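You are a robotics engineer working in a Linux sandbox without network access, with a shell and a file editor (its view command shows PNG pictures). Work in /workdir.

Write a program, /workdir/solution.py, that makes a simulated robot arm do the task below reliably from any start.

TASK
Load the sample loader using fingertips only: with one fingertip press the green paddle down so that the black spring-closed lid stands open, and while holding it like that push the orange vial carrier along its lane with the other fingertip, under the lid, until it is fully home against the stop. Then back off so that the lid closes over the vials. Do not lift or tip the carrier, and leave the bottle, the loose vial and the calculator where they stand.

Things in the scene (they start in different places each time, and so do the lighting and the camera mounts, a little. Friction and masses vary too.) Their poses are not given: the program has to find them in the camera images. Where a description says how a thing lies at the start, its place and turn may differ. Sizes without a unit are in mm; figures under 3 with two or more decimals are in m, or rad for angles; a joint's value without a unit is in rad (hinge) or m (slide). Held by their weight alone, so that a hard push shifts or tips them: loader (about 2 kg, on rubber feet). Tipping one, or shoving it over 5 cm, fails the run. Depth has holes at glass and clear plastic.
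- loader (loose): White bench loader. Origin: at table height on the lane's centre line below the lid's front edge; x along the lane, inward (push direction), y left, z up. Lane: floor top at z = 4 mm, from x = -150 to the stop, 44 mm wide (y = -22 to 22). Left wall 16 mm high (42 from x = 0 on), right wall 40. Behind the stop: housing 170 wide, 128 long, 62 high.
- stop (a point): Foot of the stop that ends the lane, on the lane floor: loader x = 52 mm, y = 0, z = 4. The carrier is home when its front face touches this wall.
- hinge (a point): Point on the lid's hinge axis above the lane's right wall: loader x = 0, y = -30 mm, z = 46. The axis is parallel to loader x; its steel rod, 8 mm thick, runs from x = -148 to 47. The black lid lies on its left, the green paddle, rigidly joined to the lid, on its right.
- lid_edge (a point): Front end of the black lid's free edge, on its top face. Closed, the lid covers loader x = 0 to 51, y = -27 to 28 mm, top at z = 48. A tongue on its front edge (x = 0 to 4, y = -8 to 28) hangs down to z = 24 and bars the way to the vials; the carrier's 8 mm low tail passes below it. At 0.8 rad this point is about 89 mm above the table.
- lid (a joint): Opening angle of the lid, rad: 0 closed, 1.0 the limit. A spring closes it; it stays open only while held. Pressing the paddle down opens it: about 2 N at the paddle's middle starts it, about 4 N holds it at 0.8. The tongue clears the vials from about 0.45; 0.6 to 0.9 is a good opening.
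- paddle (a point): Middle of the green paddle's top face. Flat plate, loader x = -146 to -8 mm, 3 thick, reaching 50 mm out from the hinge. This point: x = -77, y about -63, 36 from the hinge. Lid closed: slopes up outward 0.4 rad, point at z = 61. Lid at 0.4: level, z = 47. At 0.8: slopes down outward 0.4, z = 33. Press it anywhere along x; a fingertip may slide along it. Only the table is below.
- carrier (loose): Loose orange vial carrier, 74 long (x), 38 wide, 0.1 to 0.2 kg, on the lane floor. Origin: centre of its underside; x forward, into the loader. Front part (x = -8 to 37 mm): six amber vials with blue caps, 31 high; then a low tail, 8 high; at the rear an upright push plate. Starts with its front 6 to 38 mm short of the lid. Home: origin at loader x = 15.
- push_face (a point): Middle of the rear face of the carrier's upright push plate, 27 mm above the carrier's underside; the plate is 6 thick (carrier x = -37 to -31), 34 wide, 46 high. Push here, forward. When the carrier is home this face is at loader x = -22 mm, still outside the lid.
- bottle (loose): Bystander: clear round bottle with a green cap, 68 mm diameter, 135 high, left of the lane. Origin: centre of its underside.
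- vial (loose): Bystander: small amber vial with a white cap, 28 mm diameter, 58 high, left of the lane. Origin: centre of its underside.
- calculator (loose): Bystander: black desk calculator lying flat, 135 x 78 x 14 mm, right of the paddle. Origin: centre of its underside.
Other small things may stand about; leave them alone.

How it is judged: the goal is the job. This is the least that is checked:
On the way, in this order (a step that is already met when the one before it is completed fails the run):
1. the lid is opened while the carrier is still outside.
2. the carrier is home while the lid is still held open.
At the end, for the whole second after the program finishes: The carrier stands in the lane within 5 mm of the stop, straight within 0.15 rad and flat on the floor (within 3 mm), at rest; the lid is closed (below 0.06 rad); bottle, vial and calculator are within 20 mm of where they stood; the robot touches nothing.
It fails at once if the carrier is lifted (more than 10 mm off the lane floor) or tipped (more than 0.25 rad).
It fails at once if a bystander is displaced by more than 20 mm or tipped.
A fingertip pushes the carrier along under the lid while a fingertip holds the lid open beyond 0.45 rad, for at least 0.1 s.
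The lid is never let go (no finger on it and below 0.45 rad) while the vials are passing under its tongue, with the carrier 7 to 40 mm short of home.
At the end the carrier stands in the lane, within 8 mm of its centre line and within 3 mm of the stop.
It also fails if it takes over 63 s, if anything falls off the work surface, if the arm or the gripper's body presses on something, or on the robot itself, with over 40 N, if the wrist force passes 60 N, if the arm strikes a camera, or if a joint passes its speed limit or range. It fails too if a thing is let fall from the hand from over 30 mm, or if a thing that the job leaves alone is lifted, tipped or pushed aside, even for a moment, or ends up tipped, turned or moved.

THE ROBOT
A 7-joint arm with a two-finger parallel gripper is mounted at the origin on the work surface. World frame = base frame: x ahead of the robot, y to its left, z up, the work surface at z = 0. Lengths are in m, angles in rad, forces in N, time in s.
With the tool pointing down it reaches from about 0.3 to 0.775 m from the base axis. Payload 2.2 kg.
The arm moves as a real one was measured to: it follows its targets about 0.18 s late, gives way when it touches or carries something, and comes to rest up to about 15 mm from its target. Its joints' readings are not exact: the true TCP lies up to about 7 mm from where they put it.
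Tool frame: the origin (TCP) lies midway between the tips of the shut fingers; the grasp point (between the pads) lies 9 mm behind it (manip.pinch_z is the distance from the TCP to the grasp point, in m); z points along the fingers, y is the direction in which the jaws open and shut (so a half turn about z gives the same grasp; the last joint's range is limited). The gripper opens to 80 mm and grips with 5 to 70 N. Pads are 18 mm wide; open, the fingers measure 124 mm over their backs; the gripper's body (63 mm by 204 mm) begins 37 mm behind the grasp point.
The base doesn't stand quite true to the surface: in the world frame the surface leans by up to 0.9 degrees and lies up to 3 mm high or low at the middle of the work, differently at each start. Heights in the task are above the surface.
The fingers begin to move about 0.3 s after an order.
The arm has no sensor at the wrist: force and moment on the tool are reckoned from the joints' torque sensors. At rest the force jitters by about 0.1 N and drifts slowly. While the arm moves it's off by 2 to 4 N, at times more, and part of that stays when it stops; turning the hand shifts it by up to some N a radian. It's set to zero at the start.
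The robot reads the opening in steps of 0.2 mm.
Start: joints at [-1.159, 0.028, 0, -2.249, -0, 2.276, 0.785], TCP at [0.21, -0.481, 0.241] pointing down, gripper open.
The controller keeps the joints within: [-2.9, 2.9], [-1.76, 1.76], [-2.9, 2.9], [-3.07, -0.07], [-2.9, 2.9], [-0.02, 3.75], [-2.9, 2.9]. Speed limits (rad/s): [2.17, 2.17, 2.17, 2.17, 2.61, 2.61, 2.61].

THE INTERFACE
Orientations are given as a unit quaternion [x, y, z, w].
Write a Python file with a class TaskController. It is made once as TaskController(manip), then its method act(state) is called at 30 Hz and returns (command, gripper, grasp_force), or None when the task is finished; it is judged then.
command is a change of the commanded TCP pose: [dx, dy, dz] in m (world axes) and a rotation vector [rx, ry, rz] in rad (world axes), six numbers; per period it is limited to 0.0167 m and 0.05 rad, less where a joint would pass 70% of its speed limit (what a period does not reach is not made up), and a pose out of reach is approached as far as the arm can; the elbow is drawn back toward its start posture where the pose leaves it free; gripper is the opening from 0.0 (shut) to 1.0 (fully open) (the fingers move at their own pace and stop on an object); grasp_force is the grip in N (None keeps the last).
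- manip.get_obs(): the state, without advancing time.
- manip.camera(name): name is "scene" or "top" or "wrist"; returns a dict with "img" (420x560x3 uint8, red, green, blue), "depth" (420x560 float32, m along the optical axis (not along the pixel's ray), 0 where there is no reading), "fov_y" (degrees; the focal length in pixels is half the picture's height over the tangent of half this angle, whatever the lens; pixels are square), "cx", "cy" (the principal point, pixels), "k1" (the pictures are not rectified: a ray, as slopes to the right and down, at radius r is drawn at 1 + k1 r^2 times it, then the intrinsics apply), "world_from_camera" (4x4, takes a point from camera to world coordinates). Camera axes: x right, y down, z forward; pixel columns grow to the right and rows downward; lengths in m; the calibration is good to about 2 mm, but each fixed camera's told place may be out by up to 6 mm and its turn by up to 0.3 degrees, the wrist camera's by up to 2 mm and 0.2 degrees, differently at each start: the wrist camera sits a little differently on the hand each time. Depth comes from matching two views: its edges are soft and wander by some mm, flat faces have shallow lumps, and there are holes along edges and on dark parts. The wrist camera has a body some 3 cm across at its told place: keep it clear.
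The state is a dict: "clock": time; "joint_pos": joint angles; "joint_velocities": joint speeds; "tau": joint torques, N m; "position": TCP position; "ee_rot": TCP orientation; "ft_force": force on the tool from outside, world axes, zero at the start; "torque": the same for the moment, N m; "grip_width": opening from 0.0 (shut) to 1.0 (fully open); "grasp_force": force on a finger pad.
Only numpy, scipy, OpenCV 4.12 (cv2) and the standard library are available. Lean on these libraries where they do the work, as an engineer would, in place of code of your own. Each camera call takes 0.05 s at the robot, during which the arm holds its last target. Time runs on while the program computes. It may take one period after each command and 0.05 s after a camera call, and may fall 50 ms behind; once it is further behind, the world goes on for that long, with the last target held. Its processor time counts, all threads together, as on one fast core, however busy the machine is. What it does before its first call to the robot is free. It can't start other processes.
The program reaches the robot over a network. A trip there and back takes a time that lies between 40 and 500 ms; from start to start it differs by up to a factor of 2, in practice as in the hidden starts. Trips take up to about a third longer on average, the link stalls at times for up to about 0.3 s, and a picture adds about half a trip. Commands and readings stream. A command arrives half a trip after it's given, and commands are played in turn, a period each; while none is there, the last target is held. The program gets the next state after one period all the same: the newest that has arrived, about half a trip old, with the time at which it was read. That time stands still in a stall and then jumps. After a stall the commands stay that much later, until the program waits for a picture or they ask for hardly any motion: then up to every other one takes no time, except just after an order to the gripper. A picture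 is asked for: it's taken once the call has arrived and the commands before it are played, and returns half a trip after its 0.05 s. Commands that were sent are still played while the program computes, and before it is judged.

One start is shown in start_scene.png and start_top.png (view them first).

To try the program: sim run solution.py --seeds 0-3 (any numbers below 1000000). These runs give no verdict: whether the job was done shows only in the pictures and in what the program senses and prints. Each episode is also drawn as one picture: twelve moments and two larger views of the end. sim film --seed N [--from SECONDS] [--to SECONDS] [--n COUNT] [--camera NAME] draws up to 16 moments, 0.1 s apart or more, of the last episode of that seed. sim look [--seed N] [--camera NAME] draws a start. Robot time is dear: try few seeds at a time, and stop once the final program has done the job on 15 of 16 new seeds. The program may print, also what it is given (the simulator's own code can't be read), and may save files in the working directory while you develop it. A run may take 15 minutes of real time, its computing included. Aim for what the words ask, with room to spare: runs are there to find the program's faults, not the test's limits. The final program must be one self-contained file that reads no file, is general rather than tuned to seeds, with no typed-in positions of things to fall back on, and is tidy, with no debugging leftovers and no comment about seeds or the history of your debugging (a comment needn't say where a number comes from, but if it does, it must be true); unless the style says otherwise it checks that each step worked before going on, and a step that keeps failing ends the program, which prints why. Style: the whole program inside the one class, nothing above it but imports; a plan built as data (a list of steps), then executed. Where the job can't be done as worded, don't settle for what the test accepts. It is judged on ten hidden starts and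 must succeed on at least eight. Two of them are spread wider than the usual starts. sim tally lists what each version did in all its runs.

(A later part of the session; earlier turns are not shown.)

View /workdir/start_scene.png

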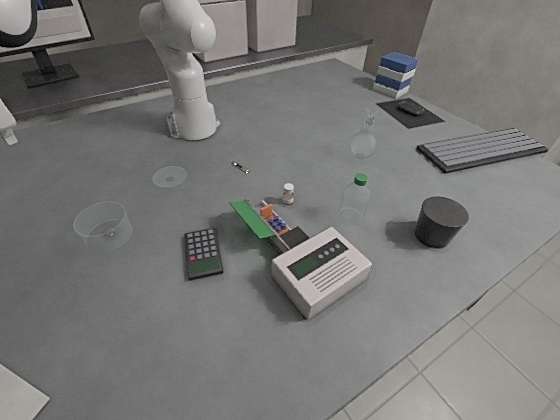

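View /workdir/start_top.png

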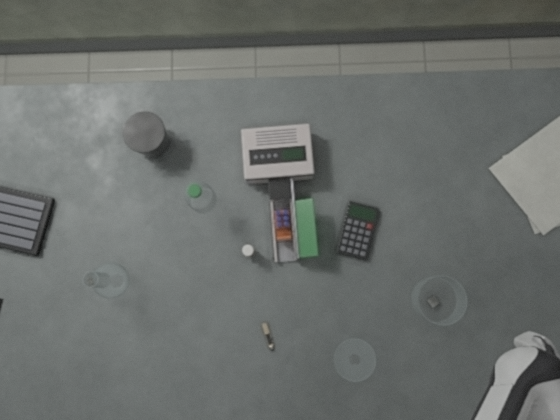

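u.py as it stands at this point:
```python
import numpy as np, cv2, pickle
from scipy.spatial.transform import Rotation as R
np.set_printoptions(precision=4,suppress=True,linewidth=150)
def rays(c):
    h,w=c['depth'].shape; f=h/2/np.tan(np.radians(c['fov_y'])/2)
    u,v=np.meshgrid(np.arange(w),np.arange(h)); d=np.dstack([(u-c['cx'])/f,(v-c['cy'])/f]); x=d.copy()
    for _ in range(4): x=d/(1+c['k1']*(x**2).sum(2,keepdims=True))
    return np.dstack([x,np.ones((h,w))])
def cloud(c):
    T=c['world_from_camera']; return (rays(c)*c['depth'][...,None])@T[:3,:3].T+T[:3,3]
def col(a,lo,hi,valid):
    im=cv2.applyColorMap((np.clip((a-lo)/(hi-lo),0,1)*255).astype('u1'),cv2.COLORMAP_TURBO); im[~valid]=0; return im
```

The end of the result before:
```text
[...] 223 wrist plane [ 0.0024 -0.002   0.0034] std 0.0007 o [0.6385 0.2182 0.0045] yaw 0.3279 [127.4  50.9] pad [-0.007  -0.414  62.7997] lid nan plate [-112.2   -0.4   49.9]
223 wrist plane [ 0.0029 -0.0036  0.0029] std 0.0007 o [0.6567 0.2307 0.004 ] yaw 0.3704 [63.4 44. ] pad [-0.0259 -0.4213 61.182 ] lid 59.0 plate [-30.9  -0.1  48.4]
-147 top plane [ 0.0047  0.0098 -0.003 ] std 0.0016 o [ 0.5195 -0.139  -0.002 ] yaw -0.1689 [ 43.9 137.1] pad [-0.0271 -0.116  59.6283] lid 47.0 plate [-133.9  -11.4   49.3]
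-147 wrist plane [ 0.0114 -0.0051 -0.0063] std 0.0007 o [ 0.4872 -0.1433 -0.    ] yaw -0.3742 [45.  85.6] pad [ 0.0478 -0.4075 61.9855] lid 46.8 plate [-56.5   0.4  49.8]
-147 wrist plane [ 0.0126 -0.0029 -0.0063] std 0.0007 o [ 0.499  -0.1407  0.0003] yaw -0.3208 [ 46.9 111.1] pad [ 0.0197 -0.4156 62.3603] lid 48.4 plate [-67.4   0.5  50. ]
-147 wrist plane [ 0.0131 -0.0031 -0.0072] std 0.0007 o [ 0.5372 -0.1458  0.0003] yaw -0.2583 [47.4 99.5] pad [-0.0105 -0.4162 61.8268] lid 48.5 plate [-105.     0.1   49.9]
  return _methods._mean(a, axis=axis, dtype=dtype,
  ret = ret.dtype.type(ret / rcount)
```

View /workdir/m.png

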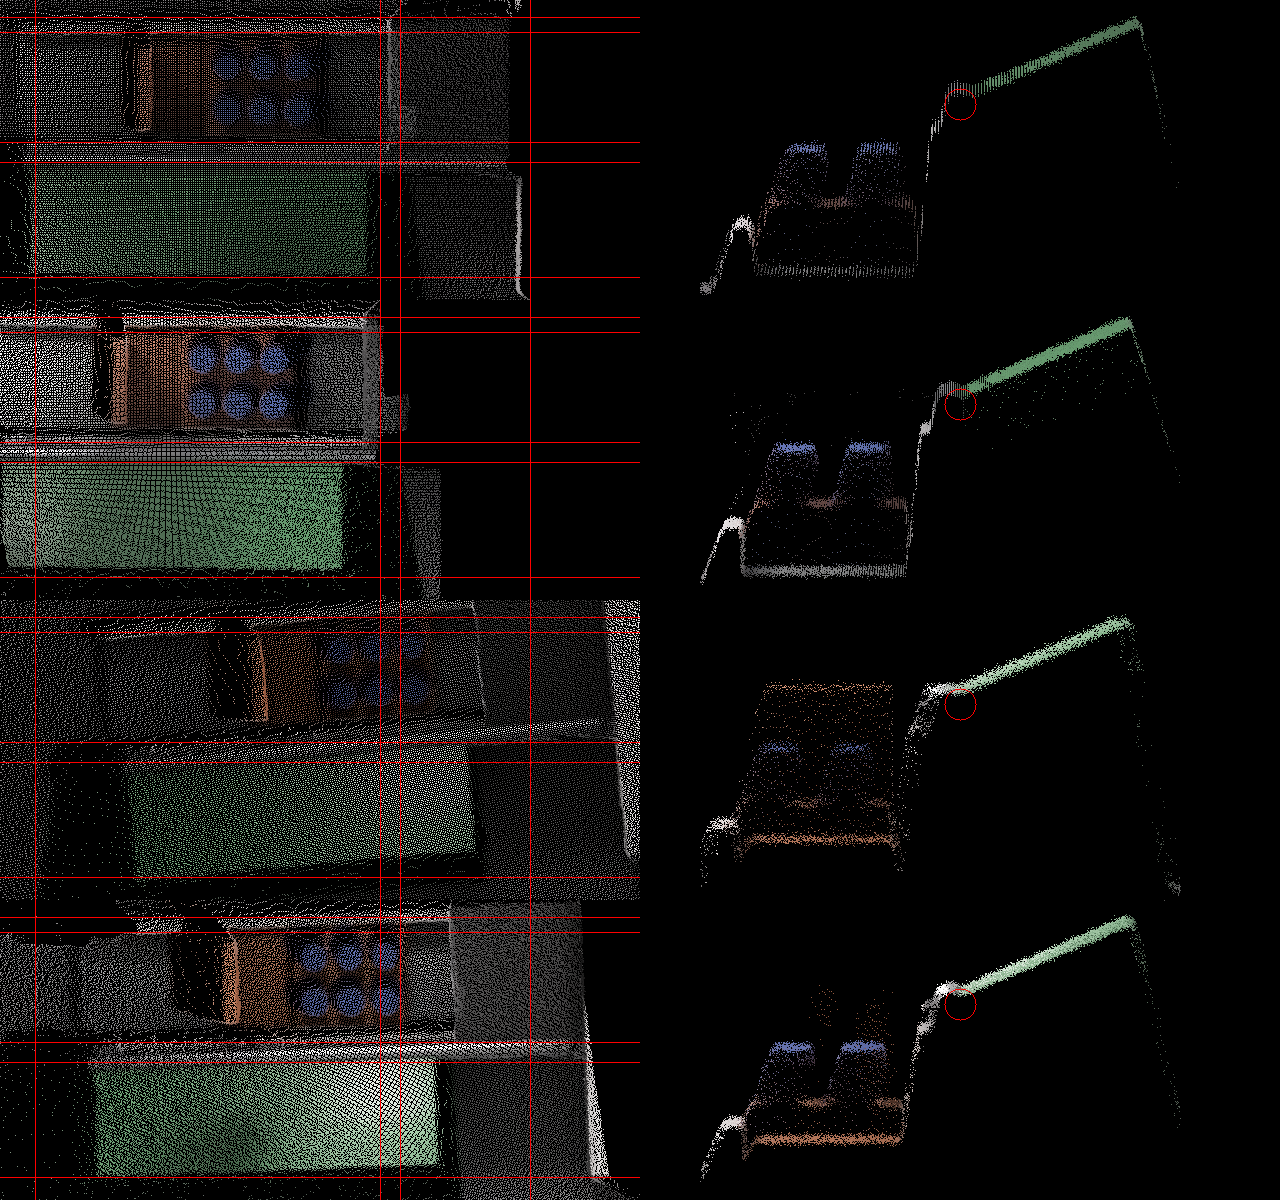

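```bash
cd /workdir; cat > solution.py <<'E'
from collections import deque

import cv2
import numpy as np
from scipy.spatial.transform import Rotation


class TaskController:
    """Loads the sample loader with two fingertips of the half-open gripper.

    The fingers straddle the hinge rod: the right one holds the paddle down and
    slides along it while the left one pushes the carrier. Everything is found
    by its shape in the depth pictures, as glare can wash out the colours.
    Places are in the loader's frame, in metres, unless named otherwise.
    """

    RATE = 30.0

    # The loader and the carrier.
    HINGE_Y, HINGE_Z = -0.030, 0.046
    PADDLE_X = (-0.146, -0.008)
    PADDLE_RISE = 0.4                 # slope of the paddle with the lid closed
    PADDLE_FACE = 0.0015              # top faces' distances from the hinge axis
    LID_FACE = 0.002
    PLATE_THICKNESS = 0.006
    HOME_X = -0.022                   # push face with the carrier at the stop
    RAISED_PARTS = (                  # x from, x to, y from, y to
        (0.052, 0.180, -0.085, 0.085),        # housing
        (0.000, 0.052, -0.034, 0.028),        # lid
        (-0.146, -0.008, -0.076, -0.026))     # paddle and rod

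    # The hand.
    OPENING = 0.060
    FULL_OPENING = 0.080
    GRIP_FORCE = 40.0
    LEAN = 0.25                       # keeps the gripper's body behind the open lid
    FINGER_REACH = 0.009              # from the TCP to the finger's pushing side
    HAND_Y = -0.036
    VIEW_POINT = (-0.125, HAND_Y, 0.170)
    CLEAR_Z = 0.085                   # fingertips above the paddle and the plate

    # The job.
    LID_GOAL, LID_GOOD, LID_CLOSED = 0.76, (0.66, 0.88), 0.06
    LAST_STRETCH = 0.010              # pushed slowly, after a look
    OVERTRAVEL = 0.004                # taken up by the arm's give at the stop
    HOME_TOLERANCE = 0.002

    # The servo.
    LAG_PERIODS = 27                  # longest wait from a command to its reading
    TRIM_GAIN = 1.0                   # 1/s
    TRIM_DEADBAND = 0.0005
    TRIM_LIMIT = 0.025
    FORCE_LIMIT = 22.0                # N of change within one guarded move

    class StepFailed(Exception):
        """A step did not have its effect; the message says why."""

    def __init__(self, manip):
        self.manip = manip
        self.plan = [                 # name, action, tries
            ("find the loader", self.find_loader, 3),
            ("survey the loader", self.survey, 3),
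            ("line up over the lane", self.line_up, 2),
            ("open the lid", self.open_lid, 4),
            ("push the carrier in", self.push_in, 3),
            ("seat the carrier", self.seat, 3),
            ("back off", self.back_off, 2),
            ("inspect the result", self.inspect, 2),
        ]
        self.program = self.execute()
        self.state = None
        self.origin = self.axes = None            # loader frame in the world
        self.face_x = None                        # the carrier's push face
        self.press_z = self.height_for(self.LID_GOAL)
        self.aim = self.sent = self.turn = None   # world: wanted TCP, commanded pose
        self.trim = np.zeros(3)                   # world: commanded minus wanted
        self.trail = deque(maxlen=self.LAG_PERIODS)
        self.last_clock = 0.0

    def act(self, state):
        if self.state is None:
            self.aim = np.array(state["position"], float)
            self.sent = self.aim.copy()
            self.turn = Rotation.from_quat(state["ee_rot"])
        self.state = state
        command = next(self.program, None)
        if command is None:
            return None
        return command, self.OPENING / self.FULL_OPENING, self.GRIP_FORCE

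    def execute(self):
        """Runs the plan; a step that keeps failing ends it with the hand clear."""
        for name, action, tries in self.plan:
            for attempt in range(1, tries + 1):
                try:
                    yield from action()
                    break
                except self.StepFailed as why:
                    print(f"{name}, try {attempt} of {tries}: {why}")
            else:
                print(f"Giving up: could not {name}.")
                yield from self.withdraw()
                return
        print("Done: the carrier is home and the lid is closed.")

    def require(self, condition, why):
        if not condition:
            raise self.StepFailed(why)

    # ------------------------------------------------------------------ steps

    def find_loader(self):
        yield from self.hold(0.1)
        self.match_outline(self.cloud("top"))

    def survey(self):
        yield from self.view_loader()
        self.require(-0.125 < self.face_x < -0.070,
                     f"the push plate is at x = {self.face_x:.3f}, not before the lid")

    def line_up(self):
        x = max(self.face_x - self.FINGER_REACH - 0.012, self.PADDLE_X[0] + 0.015)
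        yield from self.move((x, self.HAND_Y, self.CLEAR_Z), 0.07, trim=(1, 1, 1))
        yield from self.settle((0.002, 0.002, 0.005))
        miss = np.linalg.norm(self.miss()[:2])
        self.require(miss < 0.004, f"the hand rests {miss * 1000:.0f} mm off")

    def open_lid(self):
        x = self.local(self.aim)[0]
        yield from self.move((x, self.HAND_Y, self.press_z), 0.025, trim=(1, 1, 1), guard=True)
        yield from self.settle((0.005, 0.003, 0.002))
        self.check_lid_open(self.local(self.cloud("wrist")))

    def push_in(self):
        x = self.HOME_X - self.FINGER_REACH - self.LAST_STRETCH
        yield from self.move((self.local(self.aim)[0], self.HAND_Y, self.press_z), 0.02)
        yield from self.move((x, self.HAND_Y, self.press_z), 0.022, trim=(0, 1, 1), guard=True)
        yield from self.hold(0.5)
        points = self.local(self.cloud("wrist"))
        self.check_lid_open(points)
        self.face_x = self.push_face(points)
        self.require(self.gap() < 0.030, f"the carrier is still {self.gap() * 1000:.0f} mm out")

    def seat(self):
        ahead = (max(self.gap(), 0.0) + self.OVERTRAVEL, 0, 0)
        yield from self.move(self.local(self.aim) + ahead, 0.010, guard=True)
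        yield from self.hold(0.6)
        self.face_x = self.push_face(self.local(self.cloud("wrist")))
        self.check_home()

    def back_off(self):
        yield from self.withdraw()
        yield from self.hold(0.5)
        height = self.local(self.state["position"])[2]
        self.require(height > self.CLEAR_Z - 0.025, "the hand has not come clear")

    def inspect(self):
        points = yield from self.view_loader()
        angle = self.lid_angle(points)
        self.require(abs(angle) < self.LID_CLOSED, f"the lid stands at {angle:.2f} rad")
        self.check_home()

    # ------------------------------------------------------------ step pieces

    def view_loader(self):
        """Measures the loader and the carrier from above with the wrist camera."""
        hand = (self.axes * Rotation.from_euler("y", -self.LEAN)
                * Rotation.from_euler("x", np.pi))
        yield from self.move(self.VIEW_POINT, 0.2, turn=hand)
        yield from self.hold(0.6)
        cloud = self.cloud("wrist")
        self.fit_table(cloud)
        self.fit_paddle(cloud)
        points = self.local(cloud)
        self.face_x = self.push_face(points)
        return points

    def withdraw(self):
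        """Leaves the plate before rising, so as not to lift it, and lets the lid down slowly."""
        if self.origin is None:
            return
        _, y, z = self.local(self.aim)
        if z < self.CLEAR_Z - 0.001:
            x = self.local(self.state["position"])[0] - 0.018
            x = max(x, self.PADDLE_X[0] + 0.012)
            yield from self.move((x, y, z), 0.025)
            yield from self.move((x, y, self.CLEAR_Z), 0.025)

    def check_lid_open(self, points):
        """Fails, with the pressing height put right, unless the lid is well open."""
        angle = self.lid_angle(points)
        if not self.LID_GOOD[0] < angle < self.LID_GOOD[1]:
            change = self.height_for(self.LID_GOAL) - self.height_for(angle)
            wanted = self.local(self.state["position"])[2] + change
            nominal = self.height_for(self.LID_GOAL)
            self.press_z = np.clip(wanted, nominal - 0.010, nominal + 0.010)
            raise self.StepFailed(f"the lid stands at {angle:.2f} rad")

    def check_home(self):
        self.require(self.gap() < self.HOME_TOLERANCE,
                     f"the carrier is {self.gap() * 1000:.1f} mm short of the stop")

    def gap(self):
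        return self.HOME_X - self.face_x

    def height_for(self, angle):
        """TCP height at which the right fingertip holds the lid at this angle."""
        arm = self.HINGE_Y - (self.HAND_Y - self.OPENING / 2)
        heel = self.FINGER_REACH * np.sin(self.LEAN)
        return self.HINGE_Z + self.PADDLE_FACE + heel - arm * np.tan(angle - self.PADDLE_RISE)

    # ----------------------------------------------------------------- motion

    def move(self, point, speed, turn=None, trim=(0, 0, 0), guard=False):
        """Eases the aim along a line to the point, at the given mean speed."""
        start, end = self.aim, self.origin + self.axes.apply(point)
        first = self.turn
        spin = np.zeros(3) if turn is None else (turn * first.inv()).as_rotvec()
        seconds = max(np.linalg.norm(end - start) / speed, np.linalg.norm(spin) / 0.6)
        periods = int(np.ceil(seconds * self.RATE))
        force = np.array(self.state["ft_force"])
        for i in range(1, periods + 1):
            if guard:
                load = np.linalg.norm(self.state["ft_force"] - force)
                self.require(load < self.FORCE_LIMIT, f"the hand is blocked ({load:.0f} N)")
            share = 0.5 - 0.5 * np.cos(np.pi * i / periods)
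            self.aim = start + share * (end - start)
            yield self.servo(Rotation.from_rotvec(share * spin) * first, trim)

    def hold(self, seconds, trim=(0, 0, 0)):
        for _ in range(round(seconds * self.RATE)):
            yield self.servo(self.turn, trim)

    def settle(self, tolerance, timeout=3.5):
        """Trims until the TCP reads within the tolerance of the aim."""
        yield from self.hold(0.4, trim=(1, 1, 1))
        for _ in range(round(timeout * self.RATE)):
            if np.all(np.abs(self.miss()) < tolerance):
                break
            yield self.servo(self.turn, (1, 1, 1))
        yield from self.hold(0.3)

    def miss(self):
        return self.local(self.aim) - self.local(self.state["position"])

    def servo(self, turn, trim):
        """One period's command. The arm's friction and give are integrated away
        along the chosen loader axes. The error is taken to the nearest recent
        aim, so that the link's delay does not count as one."""
        self.trail.append(self.aim)
        fresh = self.state["clock"] > self.last_clock
        self.last_clock = self.state["clock"]
        if fresh and any(trim):
            errors = self.axes.inv().apply(np.array(self.trail) - self.state["position"])
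            error = errors[np.argmin(np.linalg.norm(errors, axis=1))] * trim
            error -= np.clip(error, -self.TRIM_DEADBAND, self.TRIM_DEADBAND)
            self.trim += self.axes.apply(error) * self.TRIM_GAIN / self.RATE
            self.trim = np.clip(self.trim, -self.TRIM_LIMIT, self.TRIM_LIMIT)
        target = self.aim + self.trim
        command = np.r_[target - self.sent, (turn * self.turn.inv()).as_rotvec()]
        self.sent, self.turn = target, turn
        return command

    # ------------------------------------------------------------- perception

    def cloud(self, camera):
        """Takes a picture; returns the world points of its pixels that have depth."""
        shot = self.manip.camera(camera)
        self.state = self.manip.get_obs()
        depth = shot["depth"]
        rows, cols = np.nonzero(depth > 0)
        focal = depth.shape[0] / 2 / np.tan(np.radians(shot["fov_y"]) / 2)
        drawn = np.c_[cols - shot["cx"], rows - shot["cy"]] / focal
        slopes = drawn
        for _ in range(2):
            slopes = drawn / (1 + shot["k1"] * np.sum(slopes ** 2, axis=1, keepdims=True))
        points = np.c_[slopes, np.ones(len(slopes))] * depth[rows, cols, None]
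        pose = np.asarray(shot["world_from_camera"])
        return points @ pose[:3, :3].T + pose[:3, 3]

    def local(self, world):
        return (world - self.origin) @ self.axes.as_matrix()

    @staticmethod
    def within(points, x, y, z):
        low, high = np.array([x, y, z]).T
        return points[np.all((points > low) & (points < high), axis=1)]

    def fit_plane(self, points, bands, what):
        """Fits z = a x + b y + c, dropping points outside ever narrower bands."""
        design = np.c_[points[:, :2], np.ones(len(points))]
        kept = np.ones(len(points), bool)
        for band in bands:
            self.require(kept.sum() > 200, f"too little of the {what} is seen")
            plane = np.linalg.lstsq(design[kept], points[kept, 2], rcond=None)[0]
            kept = np.abs(design @ plane - points[:, 2]) < band
        return plane, points[kept]

    def match_outline(self, cloud):
        """Rough loader frame: slides its raised parts' outline over a height map."""
        cell, half, area_x, area_y = 0.004, 52, (0.1, 1.1), (-0.7, 0.7)
        table = self.within(cloud[::9], (0.3, 0.75), (-0.4, 0.4), (-0.03, 0.03))
        plane, _ = self.fit_plane(table, (0.008, 0.005, 0.004), "table")
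        points = cloud.copy()
        points[:, 2] -= cloud[:, :2] @ plane[:2] + plane[2]
        raised = self.within(points, area_x, area_y, (0.036, 0.078))
        edges = [np.arange(*span, cell) for span in (area_x, area_y)]
        occupied = np.float32(np.histogram2d(*raised[:, :2].T, bins=edges)[0] > 0)

        offsets = np.arange(-half, half + 1) * cell
        dx, dy = np.meshgrid(offsets, offsets, indexing="ij")
        matches = []
        for yaw in np.radians(np.arange(-90, 91, 3)):
            x = dx * np.cos(yaw) + dy * np.sin(yaw)
            y = dy * np.cos(yaw) - dx * np.sin(yaw)
            shape = np.float32(np.any([(x > x0) & (x < x1) & (y > y0) & (y < y1)
                                       for x0, x1, y0, y1 in self.RAISED_PARTS], axis=0))
            kernel = (2 * shape - cv2.dilate(shape, np.ones((9, 9)))) / shape.sum()
            scores = cv2.filter2D(occupied, -1, kernel, borderType=cv2.BORDER_CONSTANT)
            _, score, _, (col, row) = cv2.minMaxLoc(scores)
            matches.append((score, yaw, row, col))
        score, yaw, row, col = max(matches)
        self.require(score > 0.6, f"nothing has the loader's outline (best {score:.2f})")
        place = np.array([edges[0][row], edges[1][col]]) + cell / 2
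        self.origin = np.r_[place, place @ plane[:2] + plane[2]]
        self.axes = Rotation.from_euler("z", yaw)

    def fit_table(self, cloud):
        """Stands the loader frame on the table around it."""
        table = self.within(self.local(cloud[::7]), (-0.25, 0.1), (-0.2, 0.2), (-0.025, 0.025))
        (a, b, c), _ = self.fit_plane(table, (0.006, 0.003, 0.002, 0.0015, 0.0015), "table")
        self.origin = self.origin + self.axes.apply((0, 0, c))
        self.axes = self.axes * Rotation.from_rotvec((b, -a, 0))

    def fit_paddle(self, cloud):
        """Exact loader frame from the closed lid's paddle: its slope gives the
        heading, its height the sideways place, its two ends the place along."""
        band = self.within(self.local(cloud), (-0.19, 0.025), (-0.105, -0.015), (0.053, 0.063))
        (a, b, c), face = self.fit_plane(band, (0.003, 0.002, 0.0015, 0.0015), "paddle")
        rise = np.arctan(np.hypot(a, b))
        self.require(abs(rise - self.PADDLE_RISE) < self.LID_CLOSED,
                     f"the paddle slopes {rise:.2f} rad, not as with the lid closed")
        swing = Rotation.from_euler("z", np.arctan2(a, -b))
        face = swing.inv().apply(face)
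        rear, front = np.percentile(face[:, 0], (0.5, 99.5))
        length = self.PADDLE_X[1] - self.PADDLE_X[0]
        self.require(abs(front - rear - length) < 0.007,
                     f"the paddle looks {(front - rear) * 1000:.0f} mm long")
        above_hinge = face[:, 2] - self.HINGE_Z - self.PADDLE_FACE / np.cos(self.PADDLE_RISE)
        hinge_y = np.median(face[:, 1] + above_hinge / np.tan(self.PADDLE_RISE))
        shift = ((front + rear - sum(self.PADDLE_X)) / 2, hinge_y - self.HINGE_Y, 0)
        self.axes = self.axes * swing
        self.origin = self.origin + self.axes.apply(shift)

    def push_face(self, points):
        """Place of the carrier's push face, from the front edge of the plate's top."""
        top = self.within(points, (-0.140, -0.010), (-0.011, 0.011), (0.046, 0.054))
        self.require(len(top) > 40, "the carrier's push plate is not seen")
        return np.percentile(top[:, 0], 92) - self.PLATE_THICKNESS

    def lid_angle(self, points):
        """Opening angle, from what is seen of the lid and of the paddle ahead of the fingers."""
        ahead = self.local(self.state["position"])[0] + 0.025
        paddle = self.within(points, (ahead, -0.014), (-0.070, -0.045), (0.018, 0.070))
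        lid = self.within(points, (0.008, 0.040), (-0.018, 0.020), (0.044, 0.100))
        angles = []
        for part, side, face, zero in ((paddle, -1, self.PADDLE_FACE, self.PADDLE_RISE),
                                       (lid, 1, self.LID_FACE, 0.0)):
            out, up = side * (part[:, 1] - self.HINGE_Y), part[:, 2] - self.HINGE_Z
            rise = np.arctan2(up, out) - face / np.hypot(up, out)
            angles.extend(zero + side * rise)
        self.require(len(angles) > 200, "neither the lid nor the paddle is seen")
        return float(np.median(angles))
E
cat > wrap.txt <<'E'


import pickle as _pk
_Base = TaskController
class TaskController(_Base):
    def __init__(s, m):
        s.pics=[]; s.log=[]; s.step=''
        class M:
            def camera(_, n):
                c=m.camera(n); s.pics.append([n,c,m.get_obs(),s.step,s.origin,s.axes]); return c
            def get_obs(_): return m.get_obs()
        super().__init__(M())
        def w(n,a):
            def f():
                s.step=n; yield from a()
            return f
        s.plan=[(n,w(n,a),t) for n,a,t in s.plan]
    def p(s,t): print('   %.1f %s: %s'%(s.state['clock'],s.step,t))
    def lid_angle(s,p):
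        a=super().lid_angle(p); s.p('lid %.3f tcp %s'%(a,(s.local(s.state['position'])*1000).round(1))); return a
    def push_face(s,p):
        a=super().push_face(p); s.p('face %.1f tcp %s'%(a*1000,(s.local(s.state['position'])*1000).round(1))); return a
    def fit_paddle(s,c):
        o,a=s.origin,s.axes; super().fit_paddle(c); s.p('o %s yaw %.3f shift %s %.3f'%(s.origin.round(3),s.axes.as_rotvec()[2],(a.inv().apply(s.origin-o)*1000).round(1),(a.inv()*s.axes).as_rotvec()[2]))
        if not hasattr(s,'fr'): s.fr=(s.origin,s.axes)
    def act(s,st):
        r=super().act(st); s.log.append((dict(st),s.aim.copy(),s.sent.copy(),s.step))
        if r is None:
            fn='/workdir/d/r_%d_%d.pkl'%(s.fr[0][0]*1000,s.fr[0][1]*1000) if hasattr(s,'fr') else '/workdir/d/fail.pkl'
            _pk.dump((s.log,s.pics,getattr(s,'fr',None)),open(fn,'wb')); print(fn)
        return r
E
cat > off.py <<'E'
from u import *
import time
from solution import TaskController as T
for f in ('223','-147'):
  log,pics=pickle.load(open(f'd/ex_{f}.pkl','rb'))
  class M:
    def camera(_,n): return pics[_.i][1]
    def get_obs(_): return pics[_.i][2]
  m=M();t=T(m);m.i=0;t0=time.process_time();t.match_outline(t.cloud('top'));print(t.origin,t.axes.as_rotvec(),time.process_time()-t0)
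  for m.i in (1,2):
    t0=time.process_time();c=t.cloud('wrist');t.fit_table(c)
    try: t.fit_paddle(c)
    except Exception as e: print(e)
    p=t.local(c);print(t.origin,t.axes.as_rotvec(),t.push_face(p),t.lid_angle(p),time.process_time()-t0)
E
python3 off.py
```

```text
[ 0.618   0.222  -0.0021] [0.     0.     0.3142] 0.8509336059999999
[0.6262 0.2149 0.0047] [-0.0055 -0.0024  0.3218] -0.10256858680471095 0.0016459051296696184 0.3021974749999998
[0.6245 0.2165 0.0044] [-0.0023 -0.002   0.321 ] -0.10205329386768935 -0.0009793924704429857 0.4914454960000003
[ 0.526 -0.142 -0.002] [ 0.      0.     -0.2618] 0.9297791589999997
[ 0.5214 -0.1446  0.0004] [-0.0035 -0.0124 -0.2885] -0.09322748585183248 0.009188544149458563 0.29641903000000003
[ 0.5208 -0.1417  0.0006] [-0.0011 -0.013  -0.2828] -0.09228142436565363 0.008479099212625095 0.4313893259999997
```

```bash
cd /workdir; cat > go.sh <<'E'
cat solution.py wrap.txt > dev.py; sim run dev.py --seeds $1
E
cat > lg.py <<'E'
from u import *
import sys
log,pics,(o,A)=pickle.load(open(sys.argv[1],'rb'))
f0=None
for i,(st,aim,sent,step) in enumerate(log):
    if step.startswith(('find','surv','insp')): continue
    if f0 is None: f0=st['ft_force']
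    L=lambda p:(A.inv().apply(p-o)*1000).round(1)
    if i%8==0: print('%.1f'%st['clock'],step[:8],L(aim),L(sent),L(st['position']),A.inv().apply(st['ft_force']-f0).round(1),round(st['grip_width']*80,1))
W=[c['img'][...,::-1] for n,c,*_ in pics if n=='wrist'];W=W[-6:]+[W[0]*0]*6
cv2.imwrite('m.png',np.vstack([np.hstack(W[:3]),np.hstack(W[3:6])]))
E
sh go.sh 2
```

```text
seed 2: ran (24.24 s, 0.34 s of it while the program computed)
  peaks (forces smoothed over 0.04 s; joint_speed as a share of its limit): {'wrist_N': 12.81, 'joint_speed': 0.49}
  printed:
       3.5 survey the loader: o [ 0.521 -0.142  0.001] yaw -0.282 shift [-4.5 -1.2 -0. ] 0.033
       3.5 survey the loader: face -93.3 tcp [-117.3  -30.   171.7]
       10.5 open the lid: lid 0.725 tcp [-115.   -36.7   37.2]
       14.7 push the carrier in: lid 0.694 tcp [-45.3 -35.5  36.5]
       14.7 push the carrier in: face -38.5 tcp [-45.3 -35.5  36.5]
       17.6 seat the carrier: face -23.9 tcp [-30.2 -35.3  36.2]
       22.8 inspect the result: o [ 0.521 -0.141  0.001] yaw -0.281 shift [-0.4  0.6  0. ] 0.000
       22.8 inspect the result: face -22.9 tcp [-111.3  -33.   163.1]
       22.8 inspect the result: lid 0.006 tcp [-111.3  -33.   163.1]
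    Done: the carrier is home and the lid is closed.
    /workdir/d/r_521_-141.pkl
seed 2 drawn, picture: /workdir/pics/film_4_2.png
1 run
```

```bash
cd /workdir; python3 lg.py d/r_521_-141.pkl
```

View /workdir/m.png

View /workdir/pics/film_4_2.png

```text
3.8 line up  [-118.9  -31.4  158.8] [-119.3  -31.4  158.1] [-117.3  -29.9  171.7] [ 1.2 -0.5  1.5] 59.9
4.0 line up  [-117.3  -32.9  134. ] [-118.2  -33.1  132.8] [-117.3  -30.   169.5] [ 2.5 -0.5  2.4] 59.9
4.3 line up  [-115.6  -34.7  105.9] [-116.8  -34.9  104.6] [-117.8  -31.6  152.8] [1.1 1.4 1.8] 59.9
4.6 line up  [-114.5  -35.8   87.5] [-115.5  -36.    86.2] [-118.4  -33.6  124.1] [-0.5  2.5  3. ] 59.9
4.8 line up  [-114.3  -36.    85. ] [-114.2  -35.9   83.8] [-122.6  -37.5   97.1] [0.4 0.8 1.9] 59.9
5.1 line up  [-114.3  -36.    85. ] [-112.1  -35.7   83.8] [-122.7  -36.4   85.1] [-0.3  1.   0.8] 59.9
5.4 line up  [-114.3  -36.    85. ] [-110.5  -35.7   83.8] [-119.5  -35.7   85.7] [-2.4  0.7  1.8] 59.9
5.7 line up  [-114.3  -36.    85. ] [-109.6  -35.7   83.7] [-117.5  -35.6   86.4] [-2.2  1.2  2.3] 59.9
5.9 line up  [-114.3  -36.    85. ] [-109.1  -35.7   83.5] [-116.2  -35.4   86.2] [-2.4  0.9  3.3] 59.9
6.2 line up  [-114.3  -36.    85. ] [-109.1  -35.7   83.5] [-115.5  -35.3   86. ] [-1.8  1.6  2.8] 59.9
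6.5 open the [-114.3  -36.    82.8] [-109.   -35.8   81.2] [-115.3  -35.2   85.8] [-0.9  0.8  2.6] 59.9
6.7 open the [-114.3  -36.    76.7] [-108.8  -35.9   75. ] [-115.4  -35.1   85.3] [-0.5  1.   1.5] 59.9
7.0 open the [-114.3  -36.    67.6] [-108.6  -36.    66. ] [-115.8  -35.1   81.8] [-0.4  1.3  2.9] 59.9
7.2 open the [-114.3  -36.    57.3] [-108.3  -36.1   55.7] [-116.   -34.9   74.5] [-3.1  0.5  2.7] 59.9
7.5 open the [-114.3  -36.    47.6] [-108.   -36.3   46. ] [-115.8  -35.5   65.4] [-1.8 -0.3  3. ] 59.9
7.8 open the [-114.3  -36.    40.2] [-107.8  -36.1   38.6] [-115.7  -37.9   57.2] [-2.6 -0.3  3.2] 60.1
8.1 open the [-114.3  -36.    36.5] [-107.6  -35.7   34.8] [-115.4  -38.3   48.8] [-0.7  0.   5.2] 60.1
8.3 open the [-114.3  -36.    36.2] [-107.4  -35.2   34.5] [-115.3  -37.9   42.7] [-1.9 -1.4  3.6] 60.1
8.6 open the [-114.3  -36.    36.2] [-107.3  -34.9   34.5] [-115.3  -37.5   40.2] [-1.3 -2.   3.4] 60.1
8.8 open the [-114.3  -36.    36.2] [-107.2  -34.7   34.2] [-115.2  -37.5   40.1] [-0.7 -2.6  3.9] 60.1
9.1 open the [-114.3  -36.    36.2] [-107.1  -34.4   33.3] [-115.1  -37.4   40.2] [-0.6 -2.3  4. ] 60.1
9.4 open the [-114.3  -36.    36.2] [-107.   -34.2   32.4] [-115.1  -37.3   39.7] [-1.5 -2.8  4. ] 60.1
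9.7 open the [-114.3  -36.    36.2] [-106.9  -34.    31.8] [-115.1  -37.1   38.8] [-1.6 -3.3  5.4] 60.1
9.9 open the [-114.3  -36.    36.2] [-106.9  -33.9   31.5] [-115.1  -36.9   37.9] [-2.2 -3.3  3.9] 60.1
10.5 push the [-114.2  -36.    36.2] [-106.8  -33.9   31.4] [-115.   -36.7   37.2] [-1.7 -3.3  3.3] 60.1
10.8 push the [-112.5  -36.    36.2] [-105.1  -33.8   31.3] [-115.   -36.7   37.2] [-1.7 -3.2  3.4] 60.1
11.1 push the [-108.6  -36.    36.2] [-101.2  -33.7   31.2] [-114.9  -36.7   37. ] [-1.9 -3.7  3.3] 60.1
11.3 push the [-102.8  -36.    36.2] [-95.3 -33.7  31.1] [-113.9  -36.3   36.6] [-3.4 -3.3  5.2] 60.1
11.6 push the [-95.3 -36.   36.2] [-87.9 -33.7  31.1] [-109.8  -35.5   36.7] [-4.7 -1.   2.4] 60.1
11.8 push the [-86.8 -36.   36.2] [-79.4 -33.8  31.1] [-103.1  -35.    36.9] [-2.9 -0.1  4.9] 60.1
12.1 push the [-77.7 -36.   36.2] [-70.2 -34.   31. ] [-95.9 -34.9  37. ] [-4.5 -0.3  2.4] 60.1
12.4 push the [-68.5 -36.   36.2] [-61.1 -34.1  30.9] [-87.2 -34.9  36.9] [-4.5 -0.5  5.1] 59.9
12.7 push the [-60.  -36.   36.2] [-52.6 -34.3  30.9] [-77.9 -35.   36.9] [-5.4 -1.7  4.6] 59.9
12.9 push the [-52.6 -36.   36.2] [-45.2 -34.4  30.8] [-69.2 -35.2  36.8] [-4.8 -1.6  3.9] 59.9
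13.2 push the [-46.7 -36.   36.2] [-39.3 -34.4  30.8] [-60.9 -35.3  36.7] [-5.7 -1.2  4.4] 59.9
13.4 push the [-42.8 -36.   36.2] [-35.4 -34.5  30.8] [-54.1 -35.4  36.7] [-5.9 -1.8  4.5] 59.9
13.7 push the [-41.1 -36.   36.2] [-33.7 -34.5  30.8] [-49.1 -35.5  36.6] [-4.1  0.3  3.1] 59.9
14.0 push the [-41.  -36.   36.2] [-33.6 -34.5  30.8] [-46.1 -35.5  36.6] [-3.6  0.7  2.6] 59.9
14.2 push the [-41.  -36.   36.2] [-33.6 -34.5  30.8] [-45.3 -35.5  36.5] [-3.5  0.6  3.4] 59.9
14.8 seat the [-40.4 -36.   36.2] [-33.  -34.5  30.8] [-45.3 -35.5  36.5] [-3.6  0.7  3.3] 59.9
15.1 seat the [-38.2 -36.   36.2] [-30.8 -34.5  30.8] [-45.2 -35.5  36.5] [-4.2  0.9  3.4] 59.9
15.4 seat the [-34.8 -36.   36.2] [-27.4 -34.5  30.8] [-43.8 -35.5  36.5] [-3.3  1.4  4. ] 60.1
15.7 seat the [-30.8 -36.   36.2] [-23.3 -34.5  30.8] [-41.  -35.5  36.5] [-5.5  1.1  4.8] 60.1
15.9 seat the [-26.7 -36.   36.2] [-19.3 -34.5  30.8] [-37.3 -35.5  36.5] [-6.6  1.7  5.4] 59.9
16.2 seat the [-23.3 -36.   36.2] [-15.9 -34.5  30.8] [-33.2 -35.5  36.5] [-4.4  0.7  5.6] 59.9
16.4 seat the [-21.1 -36.   36.2] [-13.7 -34.5  30.8] [-30.4 -35.3  36.3] [-6.5  0.3  5.8] 60.1
16.7 seat the [-20.5 -36.   36.2] [-13.1 -34.5  30.8] [-30.3 -35.3  36.3] [-8.5  0.   8.1] 60.1
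17.0 seat the [-20.5 -36.   36.2] [-13.1 -34.5  30.8] [-30.3 -35.3  36.2] [-9.6 -0.7  8.9] 60.1
17.2 seat the [-20.5 -36.   36.2] [-13.1 -34.5  30.8] [-30.3 -35.3  36.2] [-9.7 -0.7  9. ] 60.1
17.9 back off [-23.3 -36.   36.2] [-15.9 -34.5  30.8] [-30.2 -35.3  36.2] [-9.6 -0.8  8.9] 60.1
18.1 back off [-31.8 -36.   36.2] [-24.4 -34.5  30.8] [-30.2 -35.3  36.2] [-9.7 -0.7  9. ] 60.1
18.4 back off [-41.7 -36.   36.2] [-34.3 -34.5  30.8] [-30.3 -35.3  36.2] [-8.8 -0.6  8.8] 60.1
18.6 back off [-47.7 -36.   36.2] [-40.3 -34.5  30.8] [-30.7 -35.3  36. ] [-2.4 -0.5  4.2] 60.1
18.9 back off [-48.2 -36.   37. ] [-40.8 -34.5  31.7] [-31.2 -35.2  36.2] [-0.1  0.6  3.8] 60.1
19.2 back off [-48.2 -36.   41.8] [-40.8 -34.5  36.4] [-31.3 -35.2  36.4] [-0.3  0.7  3.2] 60.1
19.4 back off [-48.2 -36.   49.9] [-40.8 -34.5  44.5] [-31.3 -35.2  36.4] [-0.1  0.7  3.4] 60.1
19.7 back off [-48.2 -36.   59.9] [-40.8 -34.5  54.6] [-31.2 -35.2  36.6] [-0.4  0.1  3.3] 60.1
20.0 back off [-48.2 -36.   70.1] [-40.8 -34.5  64.7] [-30.9 -36.1  40.6] [-0.5  0.2  1. ] 60.1
20.2 back off [-48.2 -36.   78.5] [-40.8 -34.5  73.2] [-30.8 -36.8  49.8] [-0.6 -0.6  1. ] 60.1
20.5 back off [-48.2 -36.   83.8] [-40.8 -34.5  78.4] [-30.8 -35.6  59.6] [-0.3  0.4  0.9] 59.9
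20.8 back off [-48.2 -36.   85. ] [-40.8 -34.5  79.6] [-31.2 -34.1  67.5] [-0.2  1.4  0.3] 59.9
21.1 back off [-48.2 -36.   85. ] [-40.8 -34.5  79.6] [-32.6 -34.3  71.9] [-0.9  3.3 -0.5] 59.9
```

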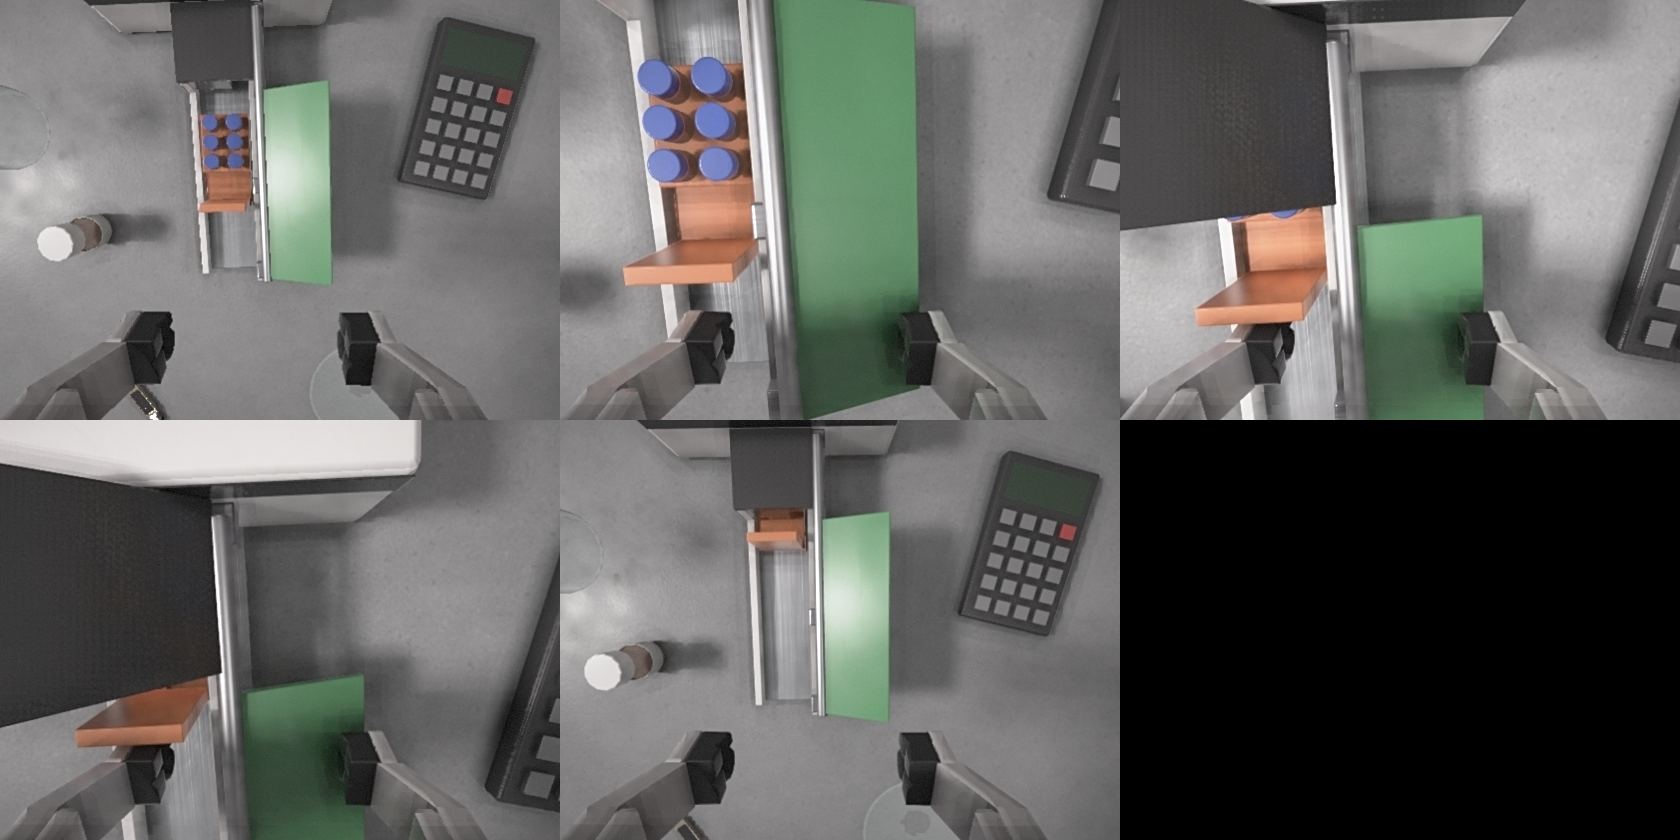

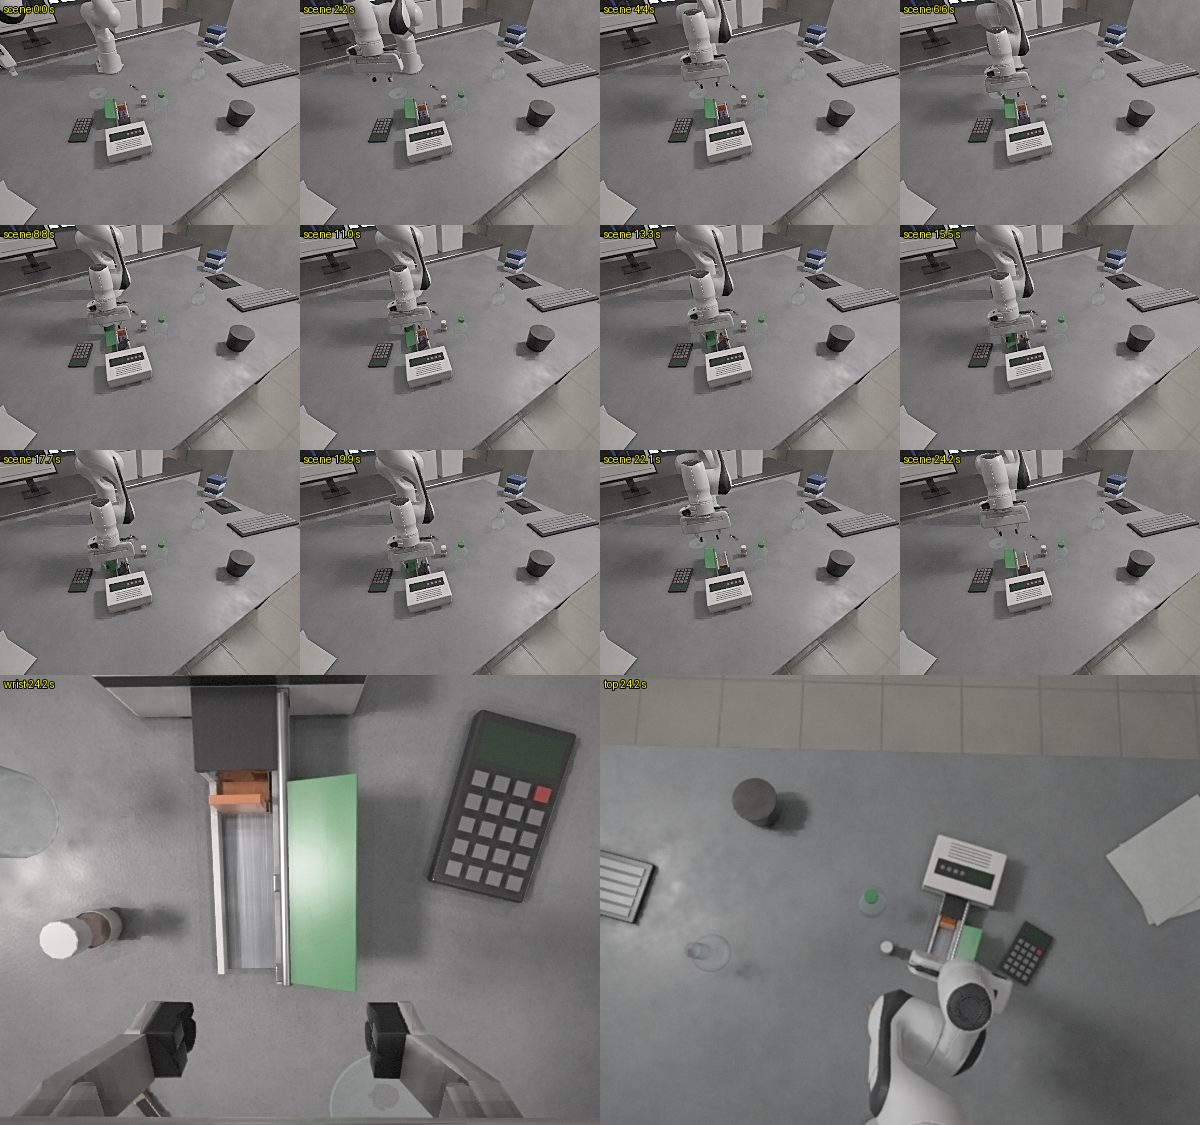

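```bash
cd /workdir; cat > off2.py <<'E'
from u import *
import sys
from solution import TaskController as T
ims=[]
for f in sys.argv[1:]:
 log,pics,(o,A)=pickle.load(open(f,'rb'));row=[]
 for n,c,st,step,_,_ in pics[1:]:
  ok=c['depth']>0;p=A.inv().apply(cloud(c)[ok]-o)*1000;cc=c['img'][ok][:,::-1]
  W=T.within
  top=W(p,(-140,-10),(-11,11),(46,54));fr=W(p,(-140,-10),(-11,11),(36,46))
  wall=W(p,(42,62),(-80,-45),(15,45));pad=W(p,(-30,5),(-68,-45),(22,70))
  pc=lambda a,q:np.percentile(a[:,0],q).round(1) if len(a) else None
  print(step,len(top),'top',pc(top,(8,50,92,98)),'z',np.percentile(top[:,2],70).round(1),'wall',pc(wall,50),'pad',pc(pad,(95,98)))
  if step[:4] in('seat','insp','push'):
   im=np.full((400,500,3),60,'u1');k=(abs(p[:,1])<11)&(p[:,0]>-50)&(p[:,0]<12)&(p[:,2]>20)&(p[:,2]<69)
   im[((70-p[k,2])*8).astype(int).clip(0,399),((p[k,0]+50)*8).astype(int)]=np.maximum(cc[k],(0,130,0))
   for X in(-22,-16,0): im[:,(X+50)*8]=(0,0,255)
   row.append(im)
 ims.append(np.hstack(row[-3:]))
cv2.imwrite('m.png',np.vstack(ims))
E
python3 off2.py d/r_521_-141.pkl
```

View /workdir/m.png

```text
survey the loader 206 top [-91.8 -89.1 -87.3 -86.9] z 50.4 wall 52.1 pad [-9.3 -6.8]
open the lid 3274 top [-125.7 -109.4  -88.9  -88.5] z 51.5 wall None pad [-11.  -10.2]
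push the carrier in 3534 top [-55.8 -40.5 -32.5 -32.1] z 51.6 wall 50.4 pad [-10.3  -9.9]
seat the carrier 3547 top [-41.1 -25.5 -17.9 -17.4] z 51.5 wall 50.3 pad [-10.3  -9.8]
inspect the result 293 top [-22.3 -20.1 -17.3 -16.9] z 50.4 wall 51.9 pad [-9.7 -6.7]
```

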